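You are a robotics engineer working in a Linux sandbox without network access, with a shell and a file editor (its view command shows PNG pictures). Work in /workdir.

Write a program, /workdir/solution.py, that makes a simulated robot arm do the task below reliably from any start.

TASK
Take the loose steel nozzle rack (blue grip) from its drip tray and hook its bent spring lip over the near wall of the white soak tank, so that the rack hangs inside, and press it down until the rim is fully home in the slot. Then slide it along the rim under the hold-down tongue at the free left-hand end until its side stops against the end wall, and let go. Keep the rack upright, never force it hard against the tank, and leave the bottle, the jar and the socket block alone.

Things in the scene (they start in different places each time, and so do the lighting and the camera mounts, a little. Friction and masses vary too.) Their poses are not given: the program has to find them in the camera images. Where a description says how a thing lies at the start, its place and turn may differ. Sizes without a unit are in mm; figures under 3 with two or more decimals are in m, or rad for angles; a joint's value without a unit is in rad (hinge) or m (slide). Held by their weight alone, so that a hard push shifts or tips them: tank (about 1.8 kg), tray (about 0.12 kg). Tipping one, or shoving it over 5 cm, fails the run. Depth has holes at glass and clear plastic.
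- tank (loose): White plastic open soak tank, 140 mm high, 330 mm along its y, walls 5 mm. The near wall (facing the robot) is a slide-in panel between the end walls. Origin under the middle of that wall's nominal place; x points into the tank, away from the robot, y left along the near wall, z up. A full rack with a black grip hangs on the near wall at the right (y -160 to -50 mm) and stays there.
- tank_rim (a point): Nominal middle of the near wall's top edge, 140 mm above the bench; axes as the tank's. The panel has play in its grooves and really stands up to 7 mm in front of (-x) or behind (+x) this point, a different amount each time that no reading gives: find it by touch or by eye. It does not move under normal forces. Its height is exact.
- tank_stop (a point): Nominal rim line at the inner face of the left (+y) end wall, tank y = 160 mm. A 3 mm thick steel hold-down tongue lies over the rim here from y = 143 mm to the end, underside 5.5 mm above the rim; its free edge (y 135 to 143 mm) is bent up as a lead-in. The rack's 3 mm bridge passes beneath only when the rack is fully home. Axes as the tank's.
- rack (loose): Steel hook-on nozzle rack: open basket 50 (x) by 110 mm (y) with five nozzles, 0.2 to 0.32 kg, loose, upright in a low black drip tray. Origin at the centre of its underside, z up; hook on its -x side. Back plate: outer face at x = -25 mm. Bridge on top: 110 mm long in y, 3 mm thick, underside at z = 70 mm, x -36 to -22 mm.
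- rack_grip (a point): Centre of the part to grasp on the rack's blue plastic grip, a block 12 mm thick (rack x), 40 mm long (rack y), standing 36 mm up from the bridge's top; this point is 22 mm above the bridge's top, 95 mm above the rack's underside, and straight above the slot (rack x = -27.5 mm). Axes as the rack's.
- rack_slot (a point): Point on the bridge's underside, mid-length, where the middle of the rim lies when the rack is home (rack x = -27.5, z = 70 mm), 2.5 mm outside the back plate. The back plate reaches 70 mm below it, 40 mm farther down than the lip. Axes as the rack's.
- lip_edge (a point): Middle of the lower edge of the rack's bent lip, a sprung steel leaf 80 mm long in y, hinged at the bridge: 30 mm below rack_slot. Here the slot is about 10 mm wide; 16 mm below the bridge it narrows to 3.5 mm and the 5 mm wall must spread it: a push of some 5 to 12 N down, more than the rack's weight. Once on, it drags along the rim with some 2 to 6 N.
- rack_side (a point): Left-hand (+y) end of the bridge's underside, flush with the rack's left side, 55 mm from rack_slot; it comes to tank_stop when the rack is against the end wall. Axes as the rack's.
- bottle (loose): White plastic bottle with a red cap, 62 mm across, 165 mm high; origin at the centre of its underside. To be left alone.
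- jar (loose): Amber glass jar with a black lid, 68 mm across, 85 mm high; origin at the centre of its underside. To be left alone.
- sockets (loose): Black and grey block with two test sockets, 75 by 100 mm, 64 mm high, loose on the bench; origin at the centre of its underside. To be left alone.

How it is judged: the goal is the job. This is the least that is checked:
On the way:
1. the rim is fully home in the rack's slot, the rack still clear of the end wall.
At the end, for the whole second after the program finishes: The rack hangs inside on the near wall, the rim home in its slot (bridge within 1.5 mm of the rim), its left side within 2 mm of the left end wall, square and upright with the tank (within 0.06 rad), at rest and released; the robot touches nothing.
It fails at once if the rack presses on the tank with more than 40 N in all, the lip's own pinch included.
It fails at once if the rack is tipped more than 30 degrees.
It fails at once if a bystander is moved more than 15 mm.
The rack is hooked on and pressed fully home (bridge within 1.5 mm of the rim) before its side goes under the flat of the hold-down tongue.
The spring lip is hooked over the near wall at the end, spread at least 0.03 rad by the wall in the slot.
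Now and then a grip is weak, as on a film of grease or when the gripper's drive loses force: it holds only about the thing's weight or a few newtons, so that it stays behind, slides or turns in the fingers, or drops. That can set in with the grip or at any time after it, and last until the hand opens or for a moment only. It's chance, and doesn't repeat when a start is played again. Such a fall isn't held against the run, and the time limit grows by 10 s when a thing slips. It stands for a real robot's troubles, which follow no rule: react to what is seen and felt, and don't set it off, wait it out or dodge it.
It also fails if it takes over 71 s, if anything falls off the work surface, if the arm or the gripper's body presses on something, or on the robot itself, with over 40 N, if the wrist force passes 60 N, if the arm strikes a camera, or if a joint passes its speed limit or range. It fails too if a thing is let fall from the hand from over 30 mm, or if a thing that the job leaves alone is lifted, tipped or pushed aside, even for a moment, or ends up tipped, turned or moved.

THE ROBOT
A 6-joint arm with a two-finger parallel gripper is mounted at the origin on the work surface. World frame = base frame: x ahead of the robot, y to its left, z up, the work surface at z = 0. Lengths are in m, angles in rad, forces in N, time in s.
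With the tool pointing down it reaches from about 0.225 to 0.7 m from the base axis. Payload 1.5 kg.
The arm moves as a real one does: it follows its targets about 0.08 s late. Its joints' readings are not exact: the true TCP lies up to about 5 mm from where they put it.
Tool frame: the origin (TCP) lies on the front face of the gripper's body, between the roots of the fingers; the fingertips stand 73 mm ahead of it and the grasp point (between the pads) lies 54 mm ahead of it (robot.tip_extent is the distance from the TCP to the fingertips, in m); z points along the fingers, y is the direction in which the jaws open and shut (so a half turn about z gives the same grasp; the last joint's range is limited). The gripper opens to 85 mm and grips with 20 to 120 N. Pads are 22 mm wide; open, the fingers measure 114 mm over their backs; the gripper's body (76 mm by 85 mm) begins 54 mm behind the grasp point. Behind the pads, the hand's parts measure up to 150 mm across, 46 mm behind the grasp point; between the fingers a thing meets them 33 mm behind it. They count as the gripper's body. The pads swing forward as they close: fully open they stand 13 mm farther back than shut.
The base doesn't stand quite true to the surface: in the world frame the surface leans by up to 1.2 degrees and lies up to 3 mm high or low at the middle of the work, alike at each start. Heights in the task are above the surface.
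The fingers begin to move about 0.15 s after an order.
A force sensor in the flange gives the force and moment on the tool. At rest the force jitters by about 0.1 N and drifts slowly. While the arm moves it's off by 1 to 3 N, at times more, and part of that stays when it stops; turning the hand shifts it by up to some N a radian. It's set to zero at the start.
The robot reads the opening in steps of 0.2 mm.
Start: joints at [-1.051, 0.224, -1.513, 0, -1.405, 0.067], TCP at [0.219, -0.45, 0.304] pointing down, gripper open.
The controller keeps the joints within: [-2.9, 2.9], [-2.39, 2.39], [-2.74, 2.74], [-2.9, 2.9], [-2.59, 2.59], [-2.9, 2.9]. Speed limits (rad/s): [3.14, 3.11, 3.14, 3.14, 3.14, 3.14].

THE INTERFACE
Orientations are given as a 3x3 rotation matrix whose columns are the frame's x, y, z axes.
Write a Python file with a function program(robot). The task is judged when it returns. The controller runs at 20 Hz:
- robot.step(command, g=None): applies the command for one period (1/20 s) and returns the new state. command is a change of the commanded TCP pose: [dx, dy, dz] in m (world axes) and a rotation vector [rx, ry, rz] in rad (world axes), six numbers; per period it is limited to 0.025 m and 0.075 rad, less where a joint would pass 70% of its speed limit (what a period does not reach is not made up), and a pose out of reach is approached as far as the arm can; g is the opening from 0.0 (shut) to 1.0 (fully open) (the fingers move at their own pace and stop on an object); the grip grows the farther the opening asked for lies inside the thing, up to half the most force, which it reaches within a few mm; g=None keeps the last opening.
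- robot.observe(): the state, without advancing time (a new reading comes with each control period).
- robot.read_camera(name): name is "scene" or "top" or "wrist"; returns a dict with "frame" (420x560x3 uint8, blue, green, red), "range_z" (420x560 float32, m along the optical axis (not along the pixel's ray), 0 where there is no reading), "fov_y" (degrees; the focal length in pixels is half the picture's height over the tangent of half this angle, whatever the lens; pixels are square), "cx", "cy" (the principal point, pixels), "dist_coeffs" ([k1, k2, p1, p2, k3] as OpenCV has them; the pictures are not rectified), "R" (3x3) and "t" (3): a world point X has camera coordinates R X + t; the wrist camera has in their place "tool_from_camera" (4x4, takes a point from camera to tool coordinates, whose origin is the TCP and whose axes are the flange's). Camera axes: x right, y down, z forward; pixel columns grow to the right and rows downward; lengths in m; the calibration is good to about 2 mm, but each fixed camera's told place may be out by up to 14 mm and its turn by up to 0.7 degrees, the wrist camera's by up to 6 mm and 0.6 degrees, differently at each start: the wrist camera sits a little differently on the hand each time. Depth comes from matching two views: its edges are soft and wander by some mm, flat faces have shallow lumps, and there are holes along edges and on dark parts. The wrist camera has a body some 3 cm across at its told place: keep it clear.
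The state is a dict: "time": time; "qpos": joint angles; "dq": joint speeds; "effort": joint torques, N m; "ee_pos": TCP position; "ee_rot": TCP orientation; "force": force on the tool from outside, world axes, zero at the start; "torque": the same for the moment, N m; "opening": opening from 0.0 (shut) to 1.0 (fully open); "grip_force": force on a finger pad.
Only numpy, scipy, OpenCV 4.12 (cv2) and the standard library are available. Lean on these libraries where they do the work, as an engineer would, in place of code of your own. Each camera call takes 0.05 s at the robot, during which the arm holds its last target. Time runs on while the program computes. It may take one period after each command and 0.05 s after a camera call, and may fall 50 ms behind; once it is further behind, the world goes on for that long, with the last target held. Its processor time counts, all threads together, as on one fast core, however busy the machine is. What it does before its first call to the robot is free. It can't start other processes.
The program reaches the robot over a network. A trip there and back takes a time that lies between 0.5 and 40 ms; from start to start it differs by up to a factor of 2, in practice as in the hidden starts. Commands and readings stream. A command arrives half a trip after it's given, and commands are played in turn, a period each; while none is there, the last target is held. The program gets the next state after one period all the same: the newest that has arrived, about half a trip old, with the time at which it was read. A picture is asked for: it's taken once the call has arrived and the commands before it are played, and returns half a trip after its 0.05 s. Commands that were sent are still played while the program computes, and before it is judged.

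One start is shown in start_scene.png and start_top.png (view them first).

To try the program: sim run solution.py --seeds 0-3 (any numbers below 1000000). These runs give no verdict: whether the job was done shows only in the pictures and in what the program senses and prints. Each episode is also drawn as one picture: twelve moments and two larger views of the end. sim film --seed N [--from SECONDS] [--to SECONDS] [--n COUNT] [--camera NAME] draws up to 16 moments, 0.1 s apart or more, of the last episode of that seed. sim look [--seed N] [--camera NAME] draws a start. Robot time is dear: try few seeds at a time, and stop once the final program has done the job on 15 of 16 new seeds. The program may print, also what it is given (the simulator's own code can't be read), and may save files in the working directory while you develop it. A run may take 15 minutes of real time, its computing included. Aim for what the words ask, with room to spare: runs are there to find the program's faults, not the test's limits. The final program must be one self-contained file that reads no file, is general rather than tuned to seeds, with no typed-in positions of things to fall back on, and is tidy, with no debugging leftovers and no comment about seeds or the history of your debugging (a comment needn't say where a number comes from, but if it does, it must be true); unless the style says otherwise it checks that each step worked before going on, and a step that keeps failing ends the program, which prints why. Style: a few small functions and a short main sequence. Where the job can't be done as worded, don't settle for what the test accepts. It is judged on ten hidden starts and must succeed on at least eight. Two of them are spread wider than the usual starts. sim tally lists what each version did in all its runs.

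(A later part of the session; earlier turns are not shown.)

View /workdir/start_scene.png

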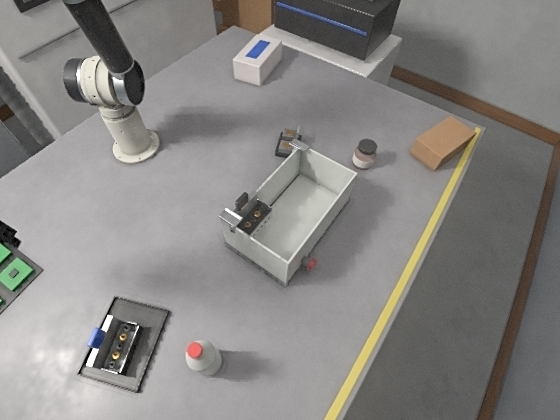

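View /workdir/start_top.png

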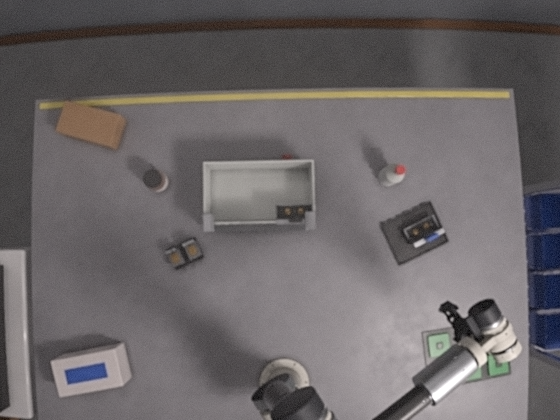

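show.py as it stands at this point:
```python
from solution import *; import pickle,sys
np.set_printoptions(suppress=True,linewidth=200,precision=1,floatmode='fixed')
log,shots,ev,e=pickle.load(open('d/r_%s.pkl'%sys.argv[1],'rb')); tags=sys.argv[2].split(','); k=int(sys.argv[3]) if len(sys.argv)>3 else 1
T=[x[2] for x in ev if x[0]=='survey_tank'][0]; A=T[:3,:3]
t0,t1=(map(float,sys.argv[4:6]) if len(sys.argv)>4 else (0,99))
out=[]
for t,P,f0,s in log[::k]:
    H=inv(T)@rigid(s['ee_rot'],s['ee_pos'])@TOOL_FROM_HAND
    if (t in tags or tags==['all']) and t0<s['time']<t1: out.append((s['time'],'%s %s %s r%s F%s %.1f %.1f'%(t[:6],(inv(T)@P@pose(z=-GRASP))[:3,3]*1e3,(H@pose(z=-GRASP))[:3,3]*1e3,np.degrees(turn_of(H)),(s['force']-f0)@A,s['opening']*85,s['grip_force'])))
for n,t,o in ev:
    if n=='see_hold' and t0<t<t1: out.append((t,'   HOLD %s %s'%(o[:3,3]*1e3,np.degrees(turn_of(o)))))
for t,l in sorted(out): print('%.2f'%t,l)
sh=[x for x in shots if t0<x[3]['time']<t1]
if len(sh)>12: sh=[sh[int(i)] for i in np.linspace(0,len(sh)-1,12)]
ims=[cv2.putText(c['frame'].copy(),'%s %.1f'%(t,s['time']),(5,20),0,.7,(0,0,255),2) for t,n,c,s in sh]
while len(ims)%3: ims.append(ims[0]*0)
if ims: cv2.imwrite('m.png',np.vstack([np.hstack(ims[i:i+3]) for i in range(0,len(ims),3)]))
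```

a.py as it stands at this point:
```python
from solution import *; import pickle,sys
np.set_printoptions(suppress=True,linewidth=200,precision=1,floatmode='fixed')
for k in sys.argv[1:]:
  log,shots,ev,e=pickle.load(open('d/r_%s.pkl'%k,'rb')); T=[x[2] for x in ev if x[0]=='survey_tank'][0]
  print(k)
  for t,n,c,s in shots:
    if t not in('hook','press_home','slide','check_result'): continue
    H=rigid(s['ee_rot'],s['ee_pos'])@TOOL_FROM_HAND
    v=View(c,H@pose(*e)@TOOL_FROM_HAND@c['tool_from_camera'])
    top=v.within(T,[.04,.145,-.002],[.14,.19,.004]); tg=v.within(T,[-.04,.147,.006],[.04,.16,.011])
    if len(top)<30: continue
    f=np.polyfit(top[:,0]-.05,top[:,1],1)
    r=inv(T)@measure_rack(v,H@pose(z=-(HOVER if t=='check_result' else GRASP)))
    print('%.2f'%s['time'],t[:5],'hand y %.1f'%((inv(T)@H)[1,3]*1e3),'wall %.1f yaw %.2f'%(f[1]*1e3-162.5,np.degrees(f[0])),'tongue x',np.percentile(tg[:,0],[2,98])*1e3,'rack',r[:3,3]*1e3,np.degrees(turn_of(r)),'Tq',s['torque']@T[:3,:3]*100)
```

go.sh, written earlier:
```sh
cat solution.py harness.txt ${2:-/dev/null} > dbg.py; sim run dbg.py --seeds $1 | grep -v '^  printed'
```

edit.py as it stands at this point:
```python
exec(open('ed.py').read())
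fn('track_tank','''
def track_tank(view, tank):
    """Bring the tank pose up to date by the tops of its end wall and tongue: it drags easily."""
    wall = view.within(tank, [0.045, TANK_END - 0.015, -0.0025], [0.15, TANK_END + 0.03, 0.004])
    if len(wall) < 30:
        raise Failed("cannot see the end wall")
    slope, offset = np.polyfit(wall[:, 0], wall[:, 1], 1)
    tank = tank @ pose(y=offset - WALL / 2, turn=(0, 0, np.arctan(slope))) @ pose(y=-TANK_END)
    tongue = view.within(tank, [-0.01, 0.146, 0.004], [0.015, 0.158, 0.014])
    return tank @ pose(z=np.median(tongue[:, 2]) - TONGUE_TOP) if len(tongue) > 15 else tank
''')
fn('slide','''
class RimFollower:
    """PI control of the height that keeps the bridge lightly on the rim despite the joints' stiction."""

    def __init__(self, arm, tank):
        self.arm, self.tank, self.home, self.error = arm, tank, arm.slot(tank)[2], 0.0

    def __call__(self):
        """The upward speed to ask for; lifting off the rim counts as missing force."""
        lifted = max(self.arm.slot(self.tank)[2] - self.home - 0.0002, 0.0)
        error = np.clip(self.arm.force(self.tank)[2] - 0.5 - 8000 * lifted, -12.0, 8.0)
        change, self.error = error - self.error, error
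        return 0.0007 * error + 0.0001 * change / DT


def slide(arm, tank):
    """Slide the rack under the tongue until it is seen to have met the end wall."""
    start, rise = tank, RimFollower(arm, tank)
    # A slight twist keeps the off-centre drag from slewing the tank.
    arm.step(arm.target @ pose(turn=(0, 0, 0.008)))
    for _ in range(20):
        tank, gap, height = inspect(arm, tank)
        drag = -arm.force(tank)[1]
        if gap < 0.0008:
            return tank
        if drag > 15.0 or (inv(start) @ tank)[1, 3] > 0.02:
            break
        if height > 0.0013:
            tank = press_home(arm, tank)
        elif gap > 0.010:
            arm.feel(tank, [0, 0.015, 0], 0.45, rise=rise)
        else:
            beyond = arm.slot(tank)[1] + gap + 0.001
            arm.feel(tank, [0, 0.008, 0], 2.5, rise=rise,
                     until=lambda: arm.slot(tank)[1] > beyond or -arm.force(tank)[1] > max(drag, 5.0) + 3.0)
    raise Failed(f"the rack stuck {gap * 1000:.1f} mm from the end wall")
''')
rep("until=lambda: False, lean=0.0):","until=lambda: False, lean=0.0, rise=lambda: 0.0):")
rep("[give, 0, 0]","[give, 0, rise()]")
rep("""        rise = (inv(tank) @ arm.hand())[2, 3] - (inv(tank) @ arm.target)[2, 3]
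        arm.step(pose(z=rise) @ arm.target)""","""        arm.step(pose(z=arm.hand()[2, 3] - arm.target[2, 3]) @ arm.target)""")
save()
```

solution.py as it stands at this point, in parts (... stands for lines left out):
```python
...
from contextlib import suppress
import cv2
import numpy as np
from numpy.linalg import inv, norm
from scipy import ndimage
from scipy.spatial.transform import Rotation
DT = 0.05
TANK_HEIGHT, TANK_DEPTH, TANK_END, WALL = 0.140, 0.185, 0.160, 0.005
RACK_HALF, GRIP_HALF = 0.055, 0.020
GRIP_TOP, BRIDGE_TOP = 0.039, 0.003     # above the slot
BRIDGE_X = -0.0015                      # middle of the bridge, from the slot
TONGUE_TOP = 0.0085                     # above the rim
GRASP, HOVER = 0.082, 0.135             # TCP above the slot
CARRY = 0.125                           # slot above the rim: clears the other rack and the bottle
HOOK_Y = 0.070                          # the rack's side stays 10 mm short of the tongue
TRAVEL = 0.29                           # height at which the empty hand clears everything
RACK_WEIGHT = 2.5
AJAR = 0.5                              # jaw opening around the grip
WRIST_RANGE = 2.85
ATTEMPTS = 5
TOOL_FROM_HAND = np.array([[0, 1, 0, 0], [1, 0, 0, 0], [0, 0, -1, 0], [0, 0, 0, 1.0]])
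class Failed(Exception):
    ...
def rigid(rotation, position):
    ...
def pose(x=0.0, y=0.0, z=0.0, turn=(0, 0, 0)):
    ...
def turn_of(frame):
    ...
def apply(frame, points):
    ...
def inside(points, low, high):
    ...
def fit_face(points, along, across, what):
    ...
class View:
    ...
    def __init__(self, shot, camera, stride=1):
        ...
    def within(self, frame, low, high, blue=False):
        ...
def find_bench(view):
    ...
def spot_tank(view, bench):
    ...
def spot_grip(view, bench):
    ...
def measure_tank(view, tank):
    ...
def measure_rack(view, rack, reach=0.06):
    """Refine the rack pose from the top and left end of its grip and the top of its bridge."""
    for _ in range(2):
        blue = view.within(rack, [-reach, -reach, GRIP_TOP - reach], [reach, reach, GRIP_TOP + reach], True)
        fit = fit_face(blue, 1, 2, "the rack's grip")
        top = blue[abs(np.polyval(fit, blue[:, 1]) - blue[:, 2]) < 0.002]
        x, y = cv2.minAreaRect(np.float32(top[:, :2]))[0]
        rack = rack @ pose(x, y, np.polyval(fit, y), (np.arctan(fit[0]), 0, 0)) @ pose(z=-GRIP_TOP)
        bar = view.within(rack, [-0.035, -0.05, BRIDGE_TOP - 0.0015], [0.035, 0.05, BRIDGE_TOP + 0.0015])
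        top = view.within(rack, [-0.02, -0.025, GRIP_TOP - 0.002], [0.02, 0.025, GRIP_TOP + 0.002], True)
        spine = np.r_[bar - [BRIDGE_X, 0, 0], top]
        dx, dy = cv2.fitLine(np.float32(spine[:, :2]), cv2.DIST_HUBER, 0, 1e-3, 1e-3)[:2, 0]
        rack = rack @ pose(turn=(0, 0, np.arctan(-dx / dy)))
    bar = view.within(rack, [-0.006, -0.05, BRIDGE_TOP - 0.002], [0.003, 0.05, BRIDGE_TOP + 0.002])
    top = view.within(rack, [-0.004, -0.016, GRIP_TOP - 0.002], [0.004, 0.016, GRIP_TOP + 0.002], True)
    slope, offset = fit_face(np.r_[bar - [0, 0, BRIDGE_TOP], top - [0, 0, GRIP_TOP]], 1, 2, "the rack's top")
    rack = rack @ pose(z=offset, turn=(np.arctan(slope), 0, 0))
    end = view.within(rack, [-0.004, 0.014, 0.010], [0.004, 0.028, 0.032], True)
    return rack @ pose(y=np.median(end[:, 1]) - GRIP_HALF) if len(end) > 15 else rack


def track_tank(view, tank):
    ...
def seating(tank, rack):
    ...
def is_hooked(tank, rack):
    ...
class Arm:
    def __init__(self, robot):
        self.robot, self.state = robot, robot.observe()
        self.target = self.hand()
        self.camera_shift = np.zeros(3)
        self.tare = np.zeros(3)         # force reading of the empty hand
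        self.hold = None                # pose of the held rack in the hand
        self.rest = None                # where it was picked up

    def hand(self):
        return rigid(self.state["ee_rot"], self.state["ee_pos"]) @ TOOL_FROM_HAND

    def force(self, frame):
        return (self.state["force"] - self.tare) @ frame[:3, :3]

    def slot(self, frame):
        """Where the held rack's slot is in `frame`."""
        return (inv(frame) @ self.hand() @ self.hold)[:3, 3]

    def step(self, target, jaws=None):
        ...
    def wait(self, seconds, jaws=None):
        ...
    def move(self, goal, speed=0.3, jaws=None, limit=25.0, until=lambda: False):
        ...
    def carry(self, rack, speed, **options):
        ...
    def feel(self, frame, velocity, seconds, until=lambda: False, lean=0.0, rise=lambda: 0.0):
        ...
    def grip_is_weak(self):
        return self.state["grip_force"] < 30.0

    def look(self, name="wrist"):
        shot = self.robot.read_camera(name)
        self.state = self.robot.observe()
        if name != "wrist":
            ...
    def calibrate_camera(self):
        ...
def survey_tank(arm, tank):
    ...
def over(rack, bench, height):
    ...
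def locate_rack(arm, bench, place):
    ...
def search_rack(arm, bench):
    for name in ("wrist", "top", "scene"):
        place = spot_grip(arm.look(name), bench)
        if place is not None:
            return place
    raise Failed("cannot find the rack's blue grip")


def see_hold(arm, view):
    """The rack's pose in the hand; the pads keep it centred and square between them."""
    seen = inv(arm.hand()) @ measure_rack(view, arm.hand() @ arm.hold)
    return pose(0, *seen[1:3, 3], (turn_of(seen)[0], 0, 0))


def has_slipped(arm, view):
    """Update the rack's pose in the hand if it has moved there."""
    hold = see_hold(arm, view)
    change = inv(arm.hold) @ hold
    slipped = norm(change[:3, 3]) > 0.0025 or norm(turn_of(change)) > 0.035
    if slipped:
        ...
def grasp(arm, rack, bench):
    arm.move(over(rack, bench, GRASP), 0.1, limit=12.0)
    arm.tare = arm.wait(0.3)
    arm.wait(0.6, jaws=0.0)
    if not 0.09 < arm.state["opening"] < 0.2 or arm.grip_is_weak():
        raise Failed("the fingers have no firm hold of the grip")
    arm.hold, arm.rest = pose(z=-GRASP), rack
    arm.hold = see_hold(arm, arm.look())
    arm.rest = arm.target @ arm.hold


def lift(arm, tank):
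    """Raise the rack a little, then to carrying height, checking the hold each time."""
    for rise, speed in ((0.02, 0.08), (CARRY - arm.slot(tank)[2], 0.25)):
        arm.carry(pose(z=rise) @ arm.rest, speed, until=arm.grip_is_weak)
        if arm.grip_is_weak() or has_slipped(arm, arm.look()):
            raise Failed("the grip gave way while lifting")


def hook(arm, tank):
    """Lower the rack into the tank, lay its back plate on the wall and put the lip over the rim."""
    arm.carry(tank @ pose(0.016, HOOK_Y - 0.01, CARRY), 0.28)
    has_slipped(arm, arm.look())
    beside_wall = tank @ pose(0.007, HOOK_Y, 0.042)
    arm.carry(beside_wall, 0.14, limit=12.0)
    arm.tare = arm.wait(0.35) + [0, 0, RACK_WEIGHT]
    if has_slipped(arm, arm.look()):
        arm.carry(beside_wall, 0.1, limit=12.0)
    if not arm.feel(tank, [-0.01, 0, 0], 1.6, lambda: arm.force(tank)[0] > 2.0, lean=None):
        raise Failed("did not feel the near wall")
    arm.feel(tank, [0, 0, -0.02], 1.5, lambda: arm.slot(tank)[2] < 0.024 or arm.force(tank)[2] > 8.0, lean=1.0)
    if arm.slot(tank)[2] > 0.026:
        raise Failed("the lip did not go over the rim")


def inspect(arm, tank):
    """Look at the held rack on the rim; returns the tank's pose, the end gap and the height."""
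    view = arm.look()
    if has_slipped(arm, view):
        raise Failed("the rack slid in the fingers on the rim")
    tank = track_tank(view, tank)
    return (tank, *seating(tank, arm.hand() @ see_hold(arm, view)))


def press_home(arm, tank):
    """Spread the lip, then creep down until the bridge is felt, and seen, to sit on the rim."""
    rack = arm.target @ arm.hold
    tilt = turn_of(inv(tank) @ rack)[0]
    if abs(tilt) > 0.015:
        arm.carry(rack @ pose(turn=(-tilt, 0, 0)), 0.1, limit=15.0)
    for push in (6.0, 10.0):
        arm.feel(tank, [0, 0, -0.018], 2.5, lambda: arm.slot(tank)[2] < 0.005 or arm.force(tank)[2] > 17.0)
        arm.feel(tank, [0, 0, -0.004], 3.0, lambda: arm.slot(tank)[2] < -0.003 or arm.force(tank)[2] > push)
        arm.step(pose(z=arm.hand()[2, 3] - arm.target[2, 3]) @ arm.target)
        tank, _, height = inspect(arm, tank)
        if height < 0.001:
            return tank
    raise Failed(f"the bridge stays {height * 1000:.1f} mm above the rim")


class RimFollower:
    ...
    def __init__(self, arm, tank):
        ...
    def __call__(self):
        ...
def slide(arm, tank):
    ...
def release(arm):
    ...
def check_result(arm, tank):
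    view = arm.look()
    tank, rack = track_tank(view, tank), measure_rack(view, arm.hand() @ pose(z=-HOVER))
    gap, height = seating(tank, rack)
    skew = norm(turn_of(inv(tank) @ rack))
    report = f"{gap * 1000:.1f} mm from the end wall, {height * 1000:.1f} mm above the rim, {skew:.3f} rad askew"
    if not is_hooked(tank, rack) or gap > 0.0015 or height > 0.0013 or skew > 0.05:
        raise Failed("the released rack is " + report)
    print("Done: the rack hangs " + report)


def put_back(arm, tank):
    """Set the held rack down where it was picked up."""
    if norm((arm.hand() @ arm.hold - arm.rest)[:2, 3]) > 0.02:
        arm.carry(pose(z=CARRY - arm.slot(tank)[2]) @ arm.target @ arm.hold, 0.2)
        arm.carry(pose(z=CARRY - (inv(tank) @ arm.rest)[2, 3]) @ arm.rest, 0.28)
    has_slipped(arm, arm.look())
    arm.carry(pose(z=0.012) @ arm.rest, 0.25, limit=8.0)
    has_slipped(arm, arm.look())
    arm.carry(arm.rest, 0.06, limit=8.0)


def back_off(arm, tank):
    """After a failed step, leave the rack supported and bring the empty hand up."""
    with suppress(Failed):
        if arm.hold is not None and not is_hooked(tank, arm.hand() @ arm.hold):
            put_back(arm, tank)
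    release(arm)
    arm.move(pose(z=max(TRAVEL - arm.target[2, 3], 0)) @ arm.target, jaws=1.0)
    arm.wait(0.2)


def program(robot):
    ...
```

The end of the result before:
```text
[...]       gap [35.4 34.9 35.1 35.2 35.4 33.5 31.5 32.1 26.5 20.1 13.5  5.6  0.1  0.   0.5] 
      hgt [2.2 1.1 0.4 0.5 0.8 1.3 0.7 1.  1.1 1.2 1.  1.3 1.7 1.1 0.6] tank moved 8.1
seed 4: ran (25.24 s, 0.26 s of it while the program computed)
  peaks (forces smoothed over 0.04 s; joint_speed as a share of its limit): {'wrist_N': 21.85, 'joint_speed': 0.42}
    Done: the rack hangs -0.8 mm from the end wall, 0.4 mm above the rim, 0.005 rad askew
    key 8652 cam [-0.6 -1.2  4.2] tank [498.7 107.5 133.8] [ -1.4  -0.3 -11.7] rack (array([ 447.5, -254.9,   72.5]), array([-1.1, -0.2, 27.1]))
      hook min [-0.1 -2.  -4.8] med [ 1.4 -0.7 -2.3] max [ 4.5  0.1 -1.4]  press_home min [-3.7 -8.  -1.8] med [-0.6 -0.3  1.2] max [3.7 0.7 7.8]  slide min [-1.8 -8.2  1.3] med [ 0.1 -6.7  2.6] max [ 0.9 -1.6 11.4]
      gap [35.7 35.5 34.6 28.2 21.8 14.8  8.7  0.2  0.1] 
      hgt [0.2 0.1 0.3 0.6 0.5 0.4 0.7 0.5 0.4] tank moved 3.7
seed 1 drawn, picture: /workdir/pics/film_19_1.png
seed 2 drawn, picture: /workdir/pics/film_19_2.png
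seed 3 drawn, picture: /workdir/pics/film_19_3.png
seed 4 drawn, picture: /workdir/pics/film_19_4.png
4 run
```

```bash
cd /workdir; python3 show.py 3000 all 2 16.4 20.3 | uniq; cat > a.py <<'E'
from solution import *; import pickle,sys
np.set_printoptions(suppress=True,linewidth=200,precision=1,floatmode='fixed')
ims=[]
for k in sys.argv[1:]:
  log,shots,ev,e=pickle.load(open('d/r_%s.pkl'%k,'rb')); T=[x[2] for x in ev if x[0]=='survey_tank'][0]
  print(k)
  for t,n,c,s in shots:
    if t not in('press_home','slide','check_result'): continue
    H=rigid(s['ee_rot'],s['ee_pos'])@TOOL_FROM_HAND
    v=View(c,H@pose(*e)@TOOL_FROM_HAND@c['tool_from_camera'])
    T=track_tank(v,T)
    R=measure_rack(v,H@pose(z=-(HOVER if t=='check_result' else GRASP))); r=inv(T)@R
    w=v.within(T,[.035,.15,-.0025],[.07,.175,.004])
    tg=v.within(T,[-.01,.13,.0065],[.015,.18,.016]); fl=v.within(T,[-.01,.146,.004],[.015,.158,.014])
    br=v.within(R,[-.006,-.05,.001],[.003,.05,.005]); br=apply(r,br)
    print('%.2f'%s['time'],t[:5],'gap,h',np.array(seating(T,R))*1e3,'near wall',np.r_[np.percentile(w[:,1],[5,50,95]),np.median(w[:,2])]*1e3,'tongue',np.r_[np.percentile(tg[:,1],[1,99]),np.median(fl[:,2])]*1e3,'rack',r[:3,3]*1e3,np.degrees(turn_of(r)),'bridge z %.1f'%(np.median(br[:,2])*1e3))
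    if t=='slide': last=c['frame']
  ims.append(cv2.resize(last[90:290,170:450],None,fx=3,fy=3,interpolation=cv2.INTER_CUBIC))
cv2.imwrite('m.png',np.vstack([np.hstack(ims[:2]),np.hstack(ims[2:4])]))
E
python3 a.py 3815 7012 3000 8652
```

View /workdir/m.png

```text
16.46 press_ [ 0.5 70.0  8.6] [ 0.3 70.6  9.7] r[-0.5  0.1  0.1] F[-1.9 -0.3  1.1] 10.9 64.7
16.56 press_ [ 0.4 70.0  6.8] [ 0.3 70.6  7.9] r[-0.5  0.0  0.1] F[-1.9 -0.2  0.7] 10.9 64.7
16.66 press_ [ 0.2 70.0  5.0] [ 0.3 70.7  6.2] r[-0.5  0.0  0.1] F[-1.8 -0.2  1.0] 10.9 64.7
16.76 press_ [ 0.1 70.0  3.2] [ 0.3 70.7  4.5] r[-0.5 -0.0  0.1] F[-1.3 -0.3  0.9] 10.9 64.7
16.86 press_ [ 0.0 70.0  2.1] [ 0.3 70.8  2.9] r[-0.5 -0.0  0.1] F[-1.1 -0.1  1.0] 10.9 64.8
16.96 press_ [-0.1 70.0  1.7] [ 0.3 70.7  2.7] r[-0.5 -0.0  0.1] F[-1.7  0.3  4.5] 10.9 65.3
17.06 press_ [-0.2 70.0  1.3] [ 0.3 70.6  2.5] r[-0.5 -0.0  0.1] F[-1.8  2.3  6.9] 10.9 65.7
17.18    HOLD [  0.0  -0.9 -83.9] [-0.7  0.0  0.0]
17.23 press_ [-0.2 70.0  2.5] [ 0.3 70.5  2.4] r[-0.5 -0.0  0.1] F[-2.0  2.4  8.4] 10.9 65.9
17.32 press_ [-0.4 70.0  2.1] [ 0.3 70.5  2.4] r[-0.5 -0.0  0.1] F[-1.6  2.1  8.2] 10.9 65.9
17.43 press_ [-0.5 70.0  1.7] [ 0.3 70.5  2.4] r[-0.5 -0.0  0.1] F[-2.0  2.3  8.4] 10.9 65.9
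17.52 press_ [-0.6 70.0  1.3] [ 0.3 70.5  2.2] r[-0.5 -0.1  0.1] F[-1.3  0.8  8.6] 10.9 65.9
17.62 press_ [-0.7 70.0  0.9] [ 0.3 70.3  2.0] r[-0.5 -0.1  0.0] F[-1.2  0.2 10.1] 10.9 66.2
17.69    HOLD [  0.0  -0.4 -83.9] [-0.1  0.0  0.0]
17.79 releas [-0.7 70.0  2.1] [ 0.3 70.3  1.9] r[-0.5 -0.1  0.0] F[-1.1  1.8 10.8] 10.9 66.2
17.89 releas [-0.2 70.1  2.0] [ 0.3 70.3  1.9] r[-0.5 -0.1  0.0] F[-1.0  1.3 11.0] 10.9 66.2
17.99 releas [ 0.2 70.3  2.0] [ 0.3 70.3  1.9] r[-0.5 -0.1  0.0] F[-1.1  1.7 10.7] 10.9 66.2
18.09 releas [ 0.3 70.3  1.9] [ 0.3 70.3  1.9] r[-0.5 -0.1  0.0] F[-0.8  1.7 11.0] 10.9 66.2
18.19 releas [ 0.3 70.3  1.9] [ 0.1 70.2  1.6] r[-0.5 -0.0  0.0] F[-0.7 -0.7 -1.9] 14.6 0.0
18.29 releas [ 0.3 70.3  1.9] [ 0.1 70.0  1.7] r[-0.5 -0.1  0.0] F[ 0.2  0.4 -0.1] 29.1 0.0
18.39 releas [ 0.3 70.3  1.9] [ 0.1 69.9  1.7] r[-0.5 -0.1  0.0] F[ 0.2 -0.6  0.2] 42.0 0.0
18.49 releas [ 0.3 70.3  1.9] [ 0.1 69.8  1.7] r[-0.5 -0.1  0.0] F[ 0.4 -0.7  0.2] 42.5 0.0
18.59 releas [ 0.3 70.3  4.6] [ 0.1 69.8  1.7] r[-0.5 -0.1  0.0] F[ 0.4 -0.4  0.1] 42.5 0.0
18.69 releas [ 0.3 70.1 11.9] [-1.7 69.8  3.3] r[-0.5  0.3  0.1] F[-0.9  0.5 -1.9] 42.5 0.0
18.79 releas [ 0.3 69.9 22.5] [-1.3 69.5 13.1] r[-0.5  0.4  0.1] F[ 0.2  0.5 -1.0] 42.5 0.0
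18.89 releas [ 0.3 69.7 34.3] [ 0.0 69.1 27.6] r[-0.5  0.1  0.1] F[ 0.4 -0.1 -0.5] 42.5 0.0
18.99 releas [ 0.4 69.4 45.0] [ 0.7 68.8 40.8] r[-0.5 -0.1  0.1] F[ 0.0  0.2 -0.5] 42.5 0.0
19.09 releas [ 0.4 69.3 52.3] [ 0.9 68.6 50.5] r[-0.5 -0.1  0.1] F[-0.4 -0.2 -0.7] 42.5 0.0
19.19 releas [ 0.4 69.2 54.9] [ 0.9 68.9 55.3] r[-0.5 -0.2  0.0] F[-0.5 -0.3 -0.3] 42.5 0.0
19.29 releas [ 0.4 69.2 54.9] [ 0.7 69.0 55.8] r[-0.4 -0.1  0.0] F[-0.4 -0.6 -0.4] 42.5 0.0
19.39 releas [ 0.4 69.2 54.9] [ 0.6 69.0 55.8] r[-0.4 -0.1  0.0] F[-0.2 -0.5 -0.4] 42.5 0.0
19.49  [ 0.4 69.2 55.8] [ 0.4 69.1 55.8] r[-0.4 -0.1  0.0] F[-0.2 -0.6 -0.2] 42.5 0.0
19.59  [ 0.4 69.1 61.7] [-0.5 69.1 58.0] r[-0.4  0.1  0.0] F[ 0.0 -0.3 -0.7] 46.1 0.0
19.69  [ 0.4 69.0 69.2] [ 0.1 68.9 66.0] r[-0.4  0.0  0.0] F[0.5 0.4 0.1] 60.5 0.0
19.79  [ 0.4 68.9 72.5] [ 1.0 68.8 72.9] r[-0.4 -0.2  0.0] F[ 0.5 -1.0  0.2] 74.3 0.0
19.89  [ 0.4 68.9 72.5] [ 1.0 68.7 74.0] r[-0.4 -0.2  0.0] F[ 0.1 -0.1 -0.5] 84.8 0.0
20.06 locate [ 0.4 68.9 72.5] [ 1.0 68.7 74.0] r[-0.4 -0.2  0.0] F[-0.0  0.5 -0.2] 85.0 0.0
20.16 locate [ 0.3 69.6 77.2] [-0.2 68.7 74.4] r[-0.4  0.0 -0.1] F[-0.4 -0.1 -1.5] 85.0 0.0
20.26 locate [ 0.1 71.1 87.7] [-1.0 69.0 81.6] r[-0.3  0.2 -1.1] F[-0.1 -0.7 -1.4] 85.0 0.0
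3815
16.77 press gap,h [35.0  0.3] near wall [160.6 162.4 164.5  -0.4] tongue [136.4 164.6   8.5] rack [ 0.3 70.0  0.2] [-0.1 -0.1 -0.5] bridge z 3.1
16.90 slide gap,h [35.0  0.3] near wall [160.5 162.4 164.6  -0.5] tongue [136.5 164.6   8.5] rack [-0.7 70.0  0.2] [-0.1 -0.1 -0.8] bridge z 3.1
17.43 slide gap,h [34.4  0.2] near wall [160.4 162.5 164.6  -0.5] tongue [136.3 164.4   8.5] rack [ 0.1 70.6  0.1] [-0.1 -0.0 -0.6] bridge z 3.1
17.95 slide gap,h [26.8  1.0] near wall [160.8 162.5 164.4  -0.6] tongue [135.9 164.4   8.5] rack [-1.2 78.2  0.9] [-0.0  0.1 -0.3] bridge z 3.9
18.48 slide gap,h [20.6  0.3] near wall [160.7 162.5 164.3  -0.6] tongue [135.1 164.2   8.5] rack [-1.7 84.4  0.1] [-0.1  0.2 -0.4] bridge z 3.1
19.00 slide gap,h [14.6  0.3] near wall [160.8 162.5 164.1  -0.6] tongue [135.1 163.9   8.5] rack [-0.9 90.4  0.2] [-0.1 -0.0  0.3] bridge z 3.2
19.52 slide gap,h [8.3 0.4] near wall [161.1 162.5 163.8  -0.5] tongue [134.8 163.7   8.5] rack [-1.0 96.7  0.2] [-0.2 -0.1 -0.6] bridge z 3.1
20.80 slide gap,h [1.3 0.4] near wall [160.6 162.5 164.2  -0.5] tongue [134.8 163.6   8.5] rack [ -0.7 103.7   0.2] [-0.2 -0.0  0.8] bridge z 3.2
21.23 slide gap,h [1.0 0.4] near wall [160.7 162.5 164.2  -0.6] tongue [134.9 164.0   8.5] rack [ -1.2 104.0   0.2] [-0.2 -0.0 -1.1] bridge z 3.2
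21.66 slide gap,h [1.2 0.3] near wall [160.4 162.5 164.3  -0.6] tongue [134.6 163.5   8.5] rack [ -0.7 103.8   0.1] [-0.2 -0.0 -0.3] bridge z 3.2
22.09 slide gap,h [1.3 0.3] near wall [160.5 162.5 164.2  -0.6] tongue [134.6 163.6   8.5] rack [ -0.7 103.8   0.1] [-0.2 -0.1 -1.6] bridge z 3.2
22.57 slide gap,h [1.0 0.2] near wall [160.6 162.5 164.2  -0.6] tongue [135.0 163.8   8.5] rack [ -0.7 104.0   0.1] [-0.1 -0.1  1.3] bridge z 3.2
22.89 press gap,h [1.0 0.3] near wall [160.4 162.5 164.3  -0.6] tongue [134.8 163.8   8.5] rack [ -0.7 104.0   0.1] [-0.2 -0.1 -1.3] bridge z 3.1
24.67 check gap,h [1.1 0.1] near wall [160.5 162.4 163.8  -0.8] tongue [134.1 163.2   8.5] rack [  0.5 103.9   0.1] [ 0.1 -0.1  0.8] bridge z 3.1
7012
17.03 press gap,h [34.2  0.1] near wall [160.7 162.6 164.5  -0.4] tongue [136.1 164.4   8.5] rack [-0.3 70.8  0.0] [ 0.1 -0.0  0.0] bridge z 3.2
17.17 slide gap,h [34.4  0.1] near wall [160.6 162.5 164.4  -0.5] tongue [135.9 164.2   8.5] rack [-0.6 70.6 -0.1] [ 0.2 -0.0  0.1] bridge z 3.1
17.70 slide gap,h [34.6  0.1] near wall [160.6 162.4 164.5  -0.5] tongue [135.8 164.1   8.5] rack [-0.5 70.4  0.1] [ 0.1 -0.0  0.3] bridge z 3.2
18.23 slide gap,h [29.7  0.2] near wall [160.7 162.4 164.3  -0.4] tongue [135.8 164.2   8.5] rack [-0.1 75.3  0.2] [-0.1  0.0  0.1] bridge z 3.2
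18.75 slide gap,h [19.6  0.8] near wall [160.8 162.5 164.3  -0.3] tongue [135.5 164.2   8.5] rack [-0.1 85.4  0.6] [-0.3  0.0 -0.7] bridge z 3.5
19.28 slide gap,h [10.8  0.2] near wall [161.1 162.6 164.1  -0.4] tongue [135.8 164.1   8.5] rack [-0.4 94.2  0.1] [-0.1  0.0 -0.2] bridge z 3.3
19.82 slide gap,h [4.8 0.2] near wall [160.7 162.4 164.0  -0.4] tongue [134.6 163.7   8.5] rack [ -0.3 100.2   0.0] [ 0.2 -0.1 -1.1] bridge z 3.2
20.75 slide gap,h [0.7 0.2] near wall [160.6 162.3 164.0  -0.5] tongue [134.7 163.9   8.5] rack [ -0.0 104.3   0.0] [-0.2 -0.0  0.3] bridge z 3.3
21.18 slide gap,h [0.9 0.1] near wall [160.6 162.4 164.0  -0.5] tongue [134.8 163.7   8.5] rack [  0.1 104.1  -0.0] [-0.1 -0.0  0.5] bridge z 3.2
21.61 slide gap,h [0.7 0.1] near wall [160.6 162.4 164.1  -0.5] tongue [134.9 163.8   8.5] rack [  0.2 104.3  -0.0] [ 0.1 -0.0 -0.8] bridge z 3.3
22.04 slide gap,h [0.4 0.1] near wall [160.6 162.4 164.1  -0.5] tongue [135.2 163.9   8.5] rack [  0.2 104.6   0.0] [-0.1 -0.0  0.4] bridge z 3.3
22.52 press gap,h [0.9 0.1] near wall [160.5 162.4 164.1  -0.5] tongue [134.5 163.7   8.5] rack [  0.3 104.1   0.0] [-0.1 -0.0 -0.6] bridge z 3.3
24.30 check gap,h [0.3 0.4] near wall [160.4 162.3 163.8  -0.7] tongue [134.8 163.5   8.5] rack [  0.5 104.7  -0.1] [-0.4 -0.0 -0.9] bridge z 3.3
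3000
17.18 press gap,h [35.3  2.1] near wall [160.5 162.5 164.6  -0.4] tongue [136.3 164.3   8.5] rack [ 0.7 69.7  1.0] [-1.1 -0.1  0.3] bridge z 3.6
17.69 press gap,h [34.9  1.2] near wall [160.6 162.5 164.7  -0.5] tongue [136.3 164.4   8.5] rack [ 0.8 70.1  0.6] [-0.6 -0.1  0.0] bridge z 3.4
23.98 press gap,h [35.1  0.4] near wall [160.6 162.5 164.6  -0.6] tongue [136.4 164.6   8.5] rack [ 0.7 69.9  0.2] [-0.2 -0.0 -0.4] bridge z 3.3
24.09 slide gap,h [35.1  0.4] near wall [160.5 162.4 164.6  -0.5] tongue [136.2 164.4   8.5] rack [ 0.9 69.9  0.3] [-0.2 -0.0 -0.1] bridge z 3.3
24.61 slide gap,h [35.4  0.9] near wall [160.6 162.5 164.6  -0.6] tongue [136.3 164.3   8.5] rack [ 0.7 69.6  0.5] [-0.4 -0.0 -0.1] bridge z 3.3
25.12 slide gap,h [33.4  1.3] near wall [160.3 162.4 164.7  -0.6] tongue [136.3 164.5   8.5] rack [ 2.3 71.6  0.7] [-0.7 -0.1 -0.0] bridge z 3.4
26.59 press gap,h [31.6  1.0] near wall [160.4 162.4 164.6  -0.7] tongue [136.6 164.5   8.5] rack [ 2.0 73.4  0.4] [-0.5 -0.1 -0.1] bridge z 3.3
26.66 slide gap,h [32.1  1.0] near wall [160.5 162.5 164.6  -0.7] tongue [136.3 164.3   8.5] rack [ 2.5 72.9  0.5] [-0.5 -0.1  0.0] bridge z 3.3
27.18 slide gap,h [26.5  1.1] near wall [160.6 162.5 164.4  -0.6] tongue [135.9 164.4   8.5] rack [ 1.7 78.5  0.5] [-0.6 -0.0 -0.1] bridge z 3.3
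27.69 slide gap,h [20.0  1.1] near wall [160.7 162.5 164.3  -0.7] tongue [135.7 164.2   8.5] rack [ 2.2 85.0  0.6] [-0.6 -0.0 -0.5] bridge z 3.4
28.21 slide gap,h [13.4  1.3] near wall [160.8 162.6 164.4  -0.7] tongue [135.4 163.9   8.5] rack [ 2.2 91.6  0.6] [-0.7 -0.0 -0.7] bridge z 3.5
28.73 slide gap,h [5.5 1.4] near wall [161.0 162.3 163.7  -0.6] tongue [135.6 163.9   8.5] rack [ 2.2 99.5  0.7] [-0.7 -0.0 -0.6] bridge z 3.7
29.69 slide gap,h [0.3 1.7] near wall [160.7 162.7 164.5  -0.5] tongue [134.8 164.3   8.5] rack [  2.1 104.7   0.8] [-1.0 -0.0 -0.4] bridge z 4.0
30.11 press gap,h [0.2 1.0] near wall [160.5 162.6 164.1  -0.6] tongue [135.2 163.9   8.5] rack [  2.0 104.8   0.4] [-0.6 -0.0 -0.8] bridge z 3.6
30.93 press gap,h [0.3 0.7] near wall [160.6 162.6 164.4  -0.6] tongue [135.0 164.1   8.5] rack [  2.5 104.7   0.2] [-0.5 -0.0 -0.9] bridge z 3.5
32.69 check gap,h [0.2 0.9] near wall [160.7 162.6 163.9  -0.7] tongue [135.8 163.8   8.5] rack [  1.8 104.8   0.3] [-0.6 -0.0 -0.6] bridge z 3.7
8652
17.53 press gap,h [35.8  0.1] near wall [160.5 162.5 164.6  -0.5] tongue [136.1 164.5   8.5] rack [ 0.8 69.2  0.1] [ 0.1 -0.0 -0.0] bridge z 3.2
17.66 slide gap,h [35.6  0.1] near wall [160.6 162.6 164.7  -0.5] tongue [136.1 164.4   8.5] rack [ 0.9 69.4  0.1] [ 0.0 -0.0 -0.1] bridge z 3.1
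18.18 slide gap,h [34.7  0.2] near wall [160.7 162.5 164.6  -0.5] tongue [136.1 164.4   8.5] rack [ 0.3 70.3  0.1] [-0.1  0.1 -0.3] bridge z 3.1
18.72 slide gap,h [28.2  0.5] near wall [160.7 162.5 164.4  -0.5] tongue [135.8 164.2   8.5] rack [ 1.0 76.8  0.3] [-0.2  0.1 -0.3] bridge z 3.2
19.24 slide gap,h [21.8  0.5] near wall [160.7 162.4 164.3  -0.4] tongue [135.7 164.0   8.5] rack [ 0.6 83.2  0.3] [-0.2  0.2 -0.2] bridge z 3.2
19.77 slide gap,h [14.8  0.5] near wall [160.9 162.3 164.2  -0.5] tongue [136.0 164.2   8.5] rack [ 0.8 90.2  0.3] [-0.2  0.1 -1.0] bridge z 3.3
20.29 slide gap,h [8.7 0.5] near wall [161.0 162.4 163.9  -0.4] tongue [135.0 163.5   8.5] rack [ 1.0 96.4  0.3] [-0.2  0.1 -1.1] bridge z 3.4
21.67 slide gap,h [0.4 0.6] near wall [160.7 162.6 164.1  -0.5] tongue [135.1 163.9   8.5] rack [  1.1 104.6   0.1] [-0.5  0.1 -2.3] bridge z 3.3
22.05 press gap,h [0.3 0.4] near wall [160.7 162.6 164.1  -0.5] tongue [135.0 163.8   8.5] rack [  0.9 104.7   0.3] [-0.2  0.1 -1.8] bridge z 3.5
23.82 check gap,h [0.1 0.1] near wall [160.7 162.6 163.9  -0.7] tongue [134.9 163.3   8.5] rack [  1.2 104.9   0.0] [-0.1  0.1  0.3] bridge z 3.2
```

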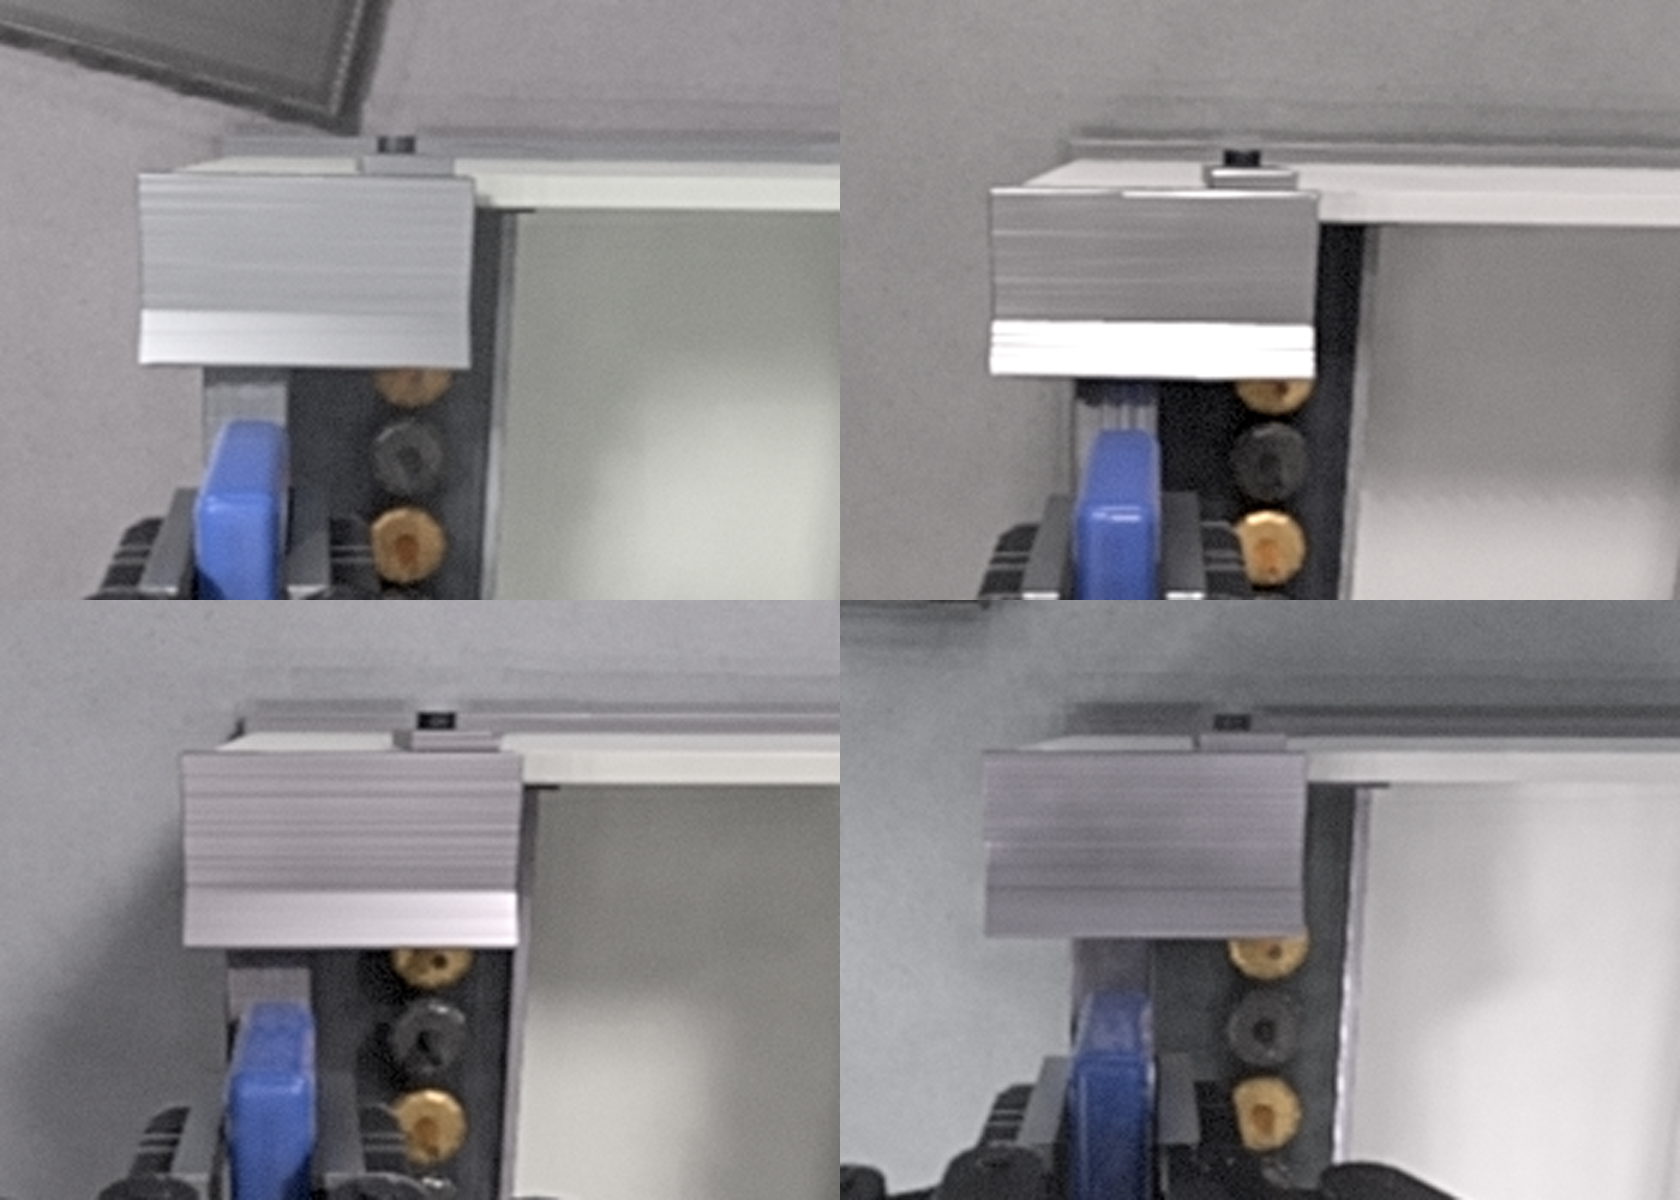

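```bash
cd /workdir; cat > edit.py <<'E'
exec(open('ed.py').read())
rep("    for _ in range(2):\n        blue =","    for width in (0.035, 0.010):\n        blue =")
rep("[-0.035, -0.05, BRIDGE_TOP - 0.0015], [0.035, 0.05,","[-width, -0.05, BRIDGE_TOP - 0.0015], [width, 0.05,")
rep("cv2.DIST_HUBER, 0, 1e-3, 1e-3","cv2.DIST_L2, 0, 1e-3, 1e-3")
a=s.index('def see_hold'); b=s.index('def grasp')
s=s[:a]+'''def see_hold(arm, view):
    """Measure the rack's pose in the hand; the pads keep it centred and square between them."""
    seen = inv(arm.hand()) @ measure_rack(view, arm.hand() @ arm.hold)
    arm.hold = pose(0, *seen[1:3, 3], (turn_of(seen)[0], 0, 0))


'''+s[b:]
rep('''        self.rest = None                # where it was picked up''','''        self.first_hold = None          # the same, as first grasped
        self.rest = None                # where the rack was picked up''')
rep('''        return self.state["grip_force"] < 30.0
''','''        return self.state["grip_force"] < 30.0

    def has_slipped(self):
        change = inv(self.first_hold) @ self.hold
        return norm(change[:3, 3]) > 0.003 or norm(turn_of(change)) > 0.04
''')
rep('''        return (inv(frame) @ self.hand() @ self.hold)[:3, 3]''','''        return (inv(frame) @ self.rack())[:3, 3]''')
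rep('''    def force(self''','''    def rack(self):
        return self.hand() @ self.hold

    def force(self''')
rep('''    arm.hold = see_hold(arm, arm.look())
    arm.rest = arm.target @ arm.hold''','''    see_hold(arm, arm.look())
    arm.first_hold, arm.rest = arm.hold, arm.target @ arm.hold''')
rep('''        if arm.grip_is_weak() or has_slipped(arm, arm.look()):
''','''        see_hold(arm, arm.look())
        if arm.grip_is_weak() or arm.has_slipped():
''')
rep('''    if has_slipped(arm, arm.look()):
        arm.carry(beside_wall''','''    see_hold(arm, arm.look())
    if arm.has_slipped():
        arm.carry(beside_wall''')
s=s.replace('    has_slipped(arm, arm.look())','    see_hold(arm, arm.look())')
fn('inspect','''
def inspect(arm, tank):
    """Look at the held rack on the rim and level it; returns the tank's pose, the end gap and the height."""
    view = arm.look()
    see_hold(arm, view)
    if arm.has_slipped():
        raise Failed("the rack slid in the fingers on the rim")
    tank, rack = track_tank(view, tank), arm.rack()
    tilt = np.clip(turn_of(inv(tank) @ rack)[0], -0.015, 0.015)
    if abs(tilt) > 0.004:
        arm.step(arm.target @ arm.hold @ pose(turn=(-0.7 * tilt, 0, 0)) @ inv(arm.hold))
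    return (tank, *seating(tank, rack))
''')
rep("for push in (6.0, 10.0):","for push in (6.0, 9.0, 12.0):")
rep('''        self.arm, self.tank, self.home, self.error = arm, tank, arm.slot(tank)[2], 0.0
''','''        self.arm, self.tank, self.error = arm, tank, 0.0
        self.home = self.height()

    def height(self):
        return (inv(self.tank) @ self.arm.hand() @ self.arm.first_hold)[2, 3]
''')
rep("self.arm.slot(self.tank)[2] - self.home","self.height() - self.home")
fn('slide','''
def slide(arm, tank):
    """Slide the rack under the tongue until it has been pushed, and is seen, against the end wall."""
    start, rise, pushes = tank, RimFollower(arm, tank), 0
    # A slight twist keeps the off-centre drag from slewing the tank.
    arm.step(arm.target @ pose(turn=(0, 0, 0.008)))
    for _ in range(20):
        tank, gap, height = inspect(arm, tank)
        drag = -arm.force(tank)[1]
        if pushes and gap < 0.0015:
            return tank
        if pushes == 3 or drag > 15.0 or (inv(start) @ tank)[1, 3] > 0.02:
            break
        if height > 0.0013:
            tank = press_home(arm, tank)
        elif gap > 0.010:
            arm.feel(tank, [0, 0.015, 0], 0.45, rise=rise)
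        else:
            beyond, pushes = arm.slot(tank)[1] + gap + 0.001, pushes + 1
            arm.feel(tank, [0, 0.008, 0], 2.5, rise=rise,
                     until=lambda: arm.slot(tank)[1] > beyond or -arm.force(tank)[1] > max(drag, 5.0) + 3.0)
    raise Failed(f"the rack stuck {gap * 1000:.1f} mm from the end wall")
''')
rep("gap > 0.0015 or height > 0.0013","gap > 0.0018 or height > 0.0012")
s=s.replace("(arm.hand() @ arm.hold - arm.rest)","(arm.rack() - arm.rest)").replace("is_hooked(tank, arm.hand() @ arm.hold)","is_hooked(tank, arm.rack())").replace("measure_rack(view, arm.hand() @ arm.hold)","measure_rack(view, arm.rack())")
save()
E
python3 edit.py; sed -i "s/R.ev.append((n, R.arm.state\['time'\], out))/R.ev.append((n, R.arm.state['time'], R.arm.hold if n=='see_hold' else out))/" harness.txt; sh go.sh 6-11
```

```text
seed 6: ran (24.98 s, 0.26 s of it while the program computed)
  peaks (forces smoothed over 0.04 s; joint_speed as a share of its limit): {'wrist_N': 13.06, 'joint_speed': 0.28}
    Done: the rack hangs -0.3 mm from the end wall, 0.6 mm above the rim, 0.010 rad askew
    key 1837 cam [-2.3  0.3 -5.1] tank [511.8  -0.7 135.6] [-1.4 -0.5 -3.4] rack (array([359.1, 297.3,  62.1]), array([-1.6, -0.1, 25.8]))
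      hook min [-1.2 -0.7 -4.3] med [ 1.7  0.  -2.4] max [ 4.1  1.2 -1. ]  press_home min [-1.7 -7.7 -1.6] med [-0.3  0.4  1.3] max [3.2 1.8 9.7]  slide min [-2.4 -7.1 -1.3] med [ 0.1 -5.7  2. ] max [2.6 4.  7.9]
      gap [34.6 34.4 33.7 30.5 23.6 17.1 10.9  3.8  0.5  0.4] 
      hgt [0.2 0.2 0.3 0.4 0.3 0.4 0.4 0.5 0.5 0.1] tank moved 7.6
seed 7: ran (24.9 s, 0.25 s of it while the program computed)
  peaks (forces smoothed over 0.04 s; joint_speed as a share of its limit): {'wrist_N': 21.2, 'joint_speed': 0.25}
    Done: the rack hangs 0.1 mm from the end wall, 0.5 mm above the rim, 0.010 rad askew
    key 9620 cam [ 1.3  0.3 -1.5] tank [489.6 -78.8 137.2] [-1.5 -0.9 -7.7] rack (array([436.1, 294.8,  62.8]), array([ -1.5,  -1. , -11.9]))
      hook min [-0.5 -1.  -3.8] med [ 1.6 -0.4 -2.5] max [ 3.9  0.2 -1. ]  press_home min [-2.6 -7.3 -2. ] med [-0.9 -0.2  1.4] max [3.4 0.9 8.4]  slide min [-2.1 -7.7 -0.9] med [ 0.  -6.3  1.7] max [2.4 0.4 8.7]
      gap [35.2 35.4 34.9 32.7 27.6 20.9 15.   8.7  0.6  0.1] 
      hgt [ 0.2  0.2  0.4  0.6  0.4  0.5  0.5  0.2  0.2 -0. ] tank moved 8.7
seed 8: ran (27.27 s, 0.17 s of it while the program computed)
  peaks (forces smoothed over 0.04 s; joint_speed as a share of its limit): {'wrist_N': 11.02, 'joint_speed': 0.29}
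    Done: the rack hangs -0.2 mm from the end wall, 0.2 mm above the rim, 0.005 rad askew
    key 6111 cam [ 1.7  1.4 -2.3] tank [556.1 137.  132.9] [-1.3 -0.2  7.8] rack (array([ 369.7, -446.8,   75.1]), array([ -1. ,  -0.4, -25. ]))
      hook min [-1.3 -0.7 -3.9] med [ 1.2  0.  -2.3] max [ 3.9  2.9 -1.3]  press_home min [-1.8 -5.6 -2.2] med [-0.8 -0.1  0.4] max [ 2.3  0.8 10.3]  slide min [-2.3 -5.6 -4.5] med [-0.1 -4.3  0.5] max [ 2.3 -2.4 10.3]
      gap [34.7 34.5 33.9 26.2 20.4 13.3  6.4  0.9  1. ] 
      hgt [ 0.  -0.   0.1  0.8 -0.   0.1 -0.   0.1  0.3] tank moved 8.200000000000001
seed 9: ran (25.32 s, 0.24 s of it while the program computed)
  peaks (forces smoothed over 0.04 s; joint_speed as a share of its limit): {'wrist_N': 10.25, 'joint_speed': 0.26}
    Done: the rack hangs 0.8 mm from the end wall, 0.4 mm above the rim, 0.006 rad askew
    key 9009 cam [-2.8  0.7 -1.6] tank [619.  -86.  136.4] [-0.8 -0.3  7.8] rack (array([404.8, 386.7,  59.9]), array([-0.9, -0.4, -1.7]))
      hook min [-0.5 -0.9 -3.3] med [ 1.4 -0.  -2.1] max [ 3.8  0.8 -0.8]  press_home min [-1.5 -4.8 -1.8] med [-0.6 -0.   1.5] max [3.  2.7 8.2]  slide min [-4.1 -6.3 -4.8] med [-0.9 -3.8 -0.2] max [2.2 2.9 8.3]
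      gap [34.5 34.8 34.6 30.  23.1 12.9  5.8  1.1  0.6] 
      hgt [0.  0.2 0.1 0.1 0.4 0.9 0.2 0.2 0.3] tank moved 6.4
seed 10: ran (25.67 s, 0.23 s of it while the program computed)
  peaks (forces smoothed over 0.04 s; joint_speed as a share of its limit): {'wrist_N': 10.75, 'joint_speed': 0.3}
    Done: the rack hangs 0.7 mm from the end wall, 0.1 mm above the rim, 0.002 rad askew
    key 7289 cam [3.1 3.6 2.2] tank [577.3 -79.5 137.7] [ -1.2  -0.2 -10. ] rack (array([ 346.6, -413. ,   74.8]), array([-0.8, -0.1,  7.6]))
      hook min [-0.6 -0.7 -3.4] med [ 1.6  0.1 -2.2] max [ 4.1  0.7 -1. ]  press_home min [-1.8 -6.5 -1.7] med [-0.8 -0.4  1.7] max [ 2.5  1.4 10.4]  slide min [-1.9 -7.2 -3.3] med [-0.1 -4.9  1. ] max [ 1.9 -2.8 10.3]
      gap [35.9 35.8 35.2 30.1 19.  11.4  4.9  0.1  0.4] 
      hgt [0.1 0.2 0.2 0.4 0.9 0.4 0.2 0.3 0.2] tank moved 5.8999999999999995
seed 11: ran (26.16 s, 0.2 s of it while the program computed)
  peaks (forces smoothed over 0.04 s; joint_speed as a share of its limit): {'wrist_N': 13.33, 'joint_speed': 0.28}
    Done: the rack hangs 0.6 mm from the end wall, 0.4 mm above the rim, 0.010 rad askew
    key 0706 cam [-1.9  4.5  0.8] tank [570.7 -12.2 135.1] [ -1.1  -0.1 -13.7] rack (array([ 457.2, -436. ,   75. ]), array([ -0.9,  -0.2, -17.2]))
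      hook min [-0.5 -1.  -3.4] med [ 1.8  0.1 -2.3] max [ 4.6  0.6 -0.3]  press_home min [-3.2 -8.3 -1.5] med [-1.  -0.6  1.9] max [ 3.3  0.9 10.6]  slide min [-3.6 -6.4 -4.2] med [-0.1 -4.8  0.9] max [2.7 1.3 8.5]
      gap [35.3 34.7 34.9 28.6 22.2 10.9  4.3  0.5  0.7] 
      hgt [0.1 0.2 0.2 0.5 0.8 0.6 0.3 0.2 0.1] tank moved 5.7
seed 6 drawn, picture: /workdir/pics/film_25_6.png
seed 7 drawn, picture: /workdir/pics/film_25_7.png
seed 8 drawn, picture: /workdir/pics/film_25_8.png
seed 9 drawn, picture: /workdir/pics/film_25_9.png
seed 10 drawn, picture: /workdir/pics/film_25_10.png
seed 11 drawn, picture: /workdir/pics/film_25_11.png
6 run
```

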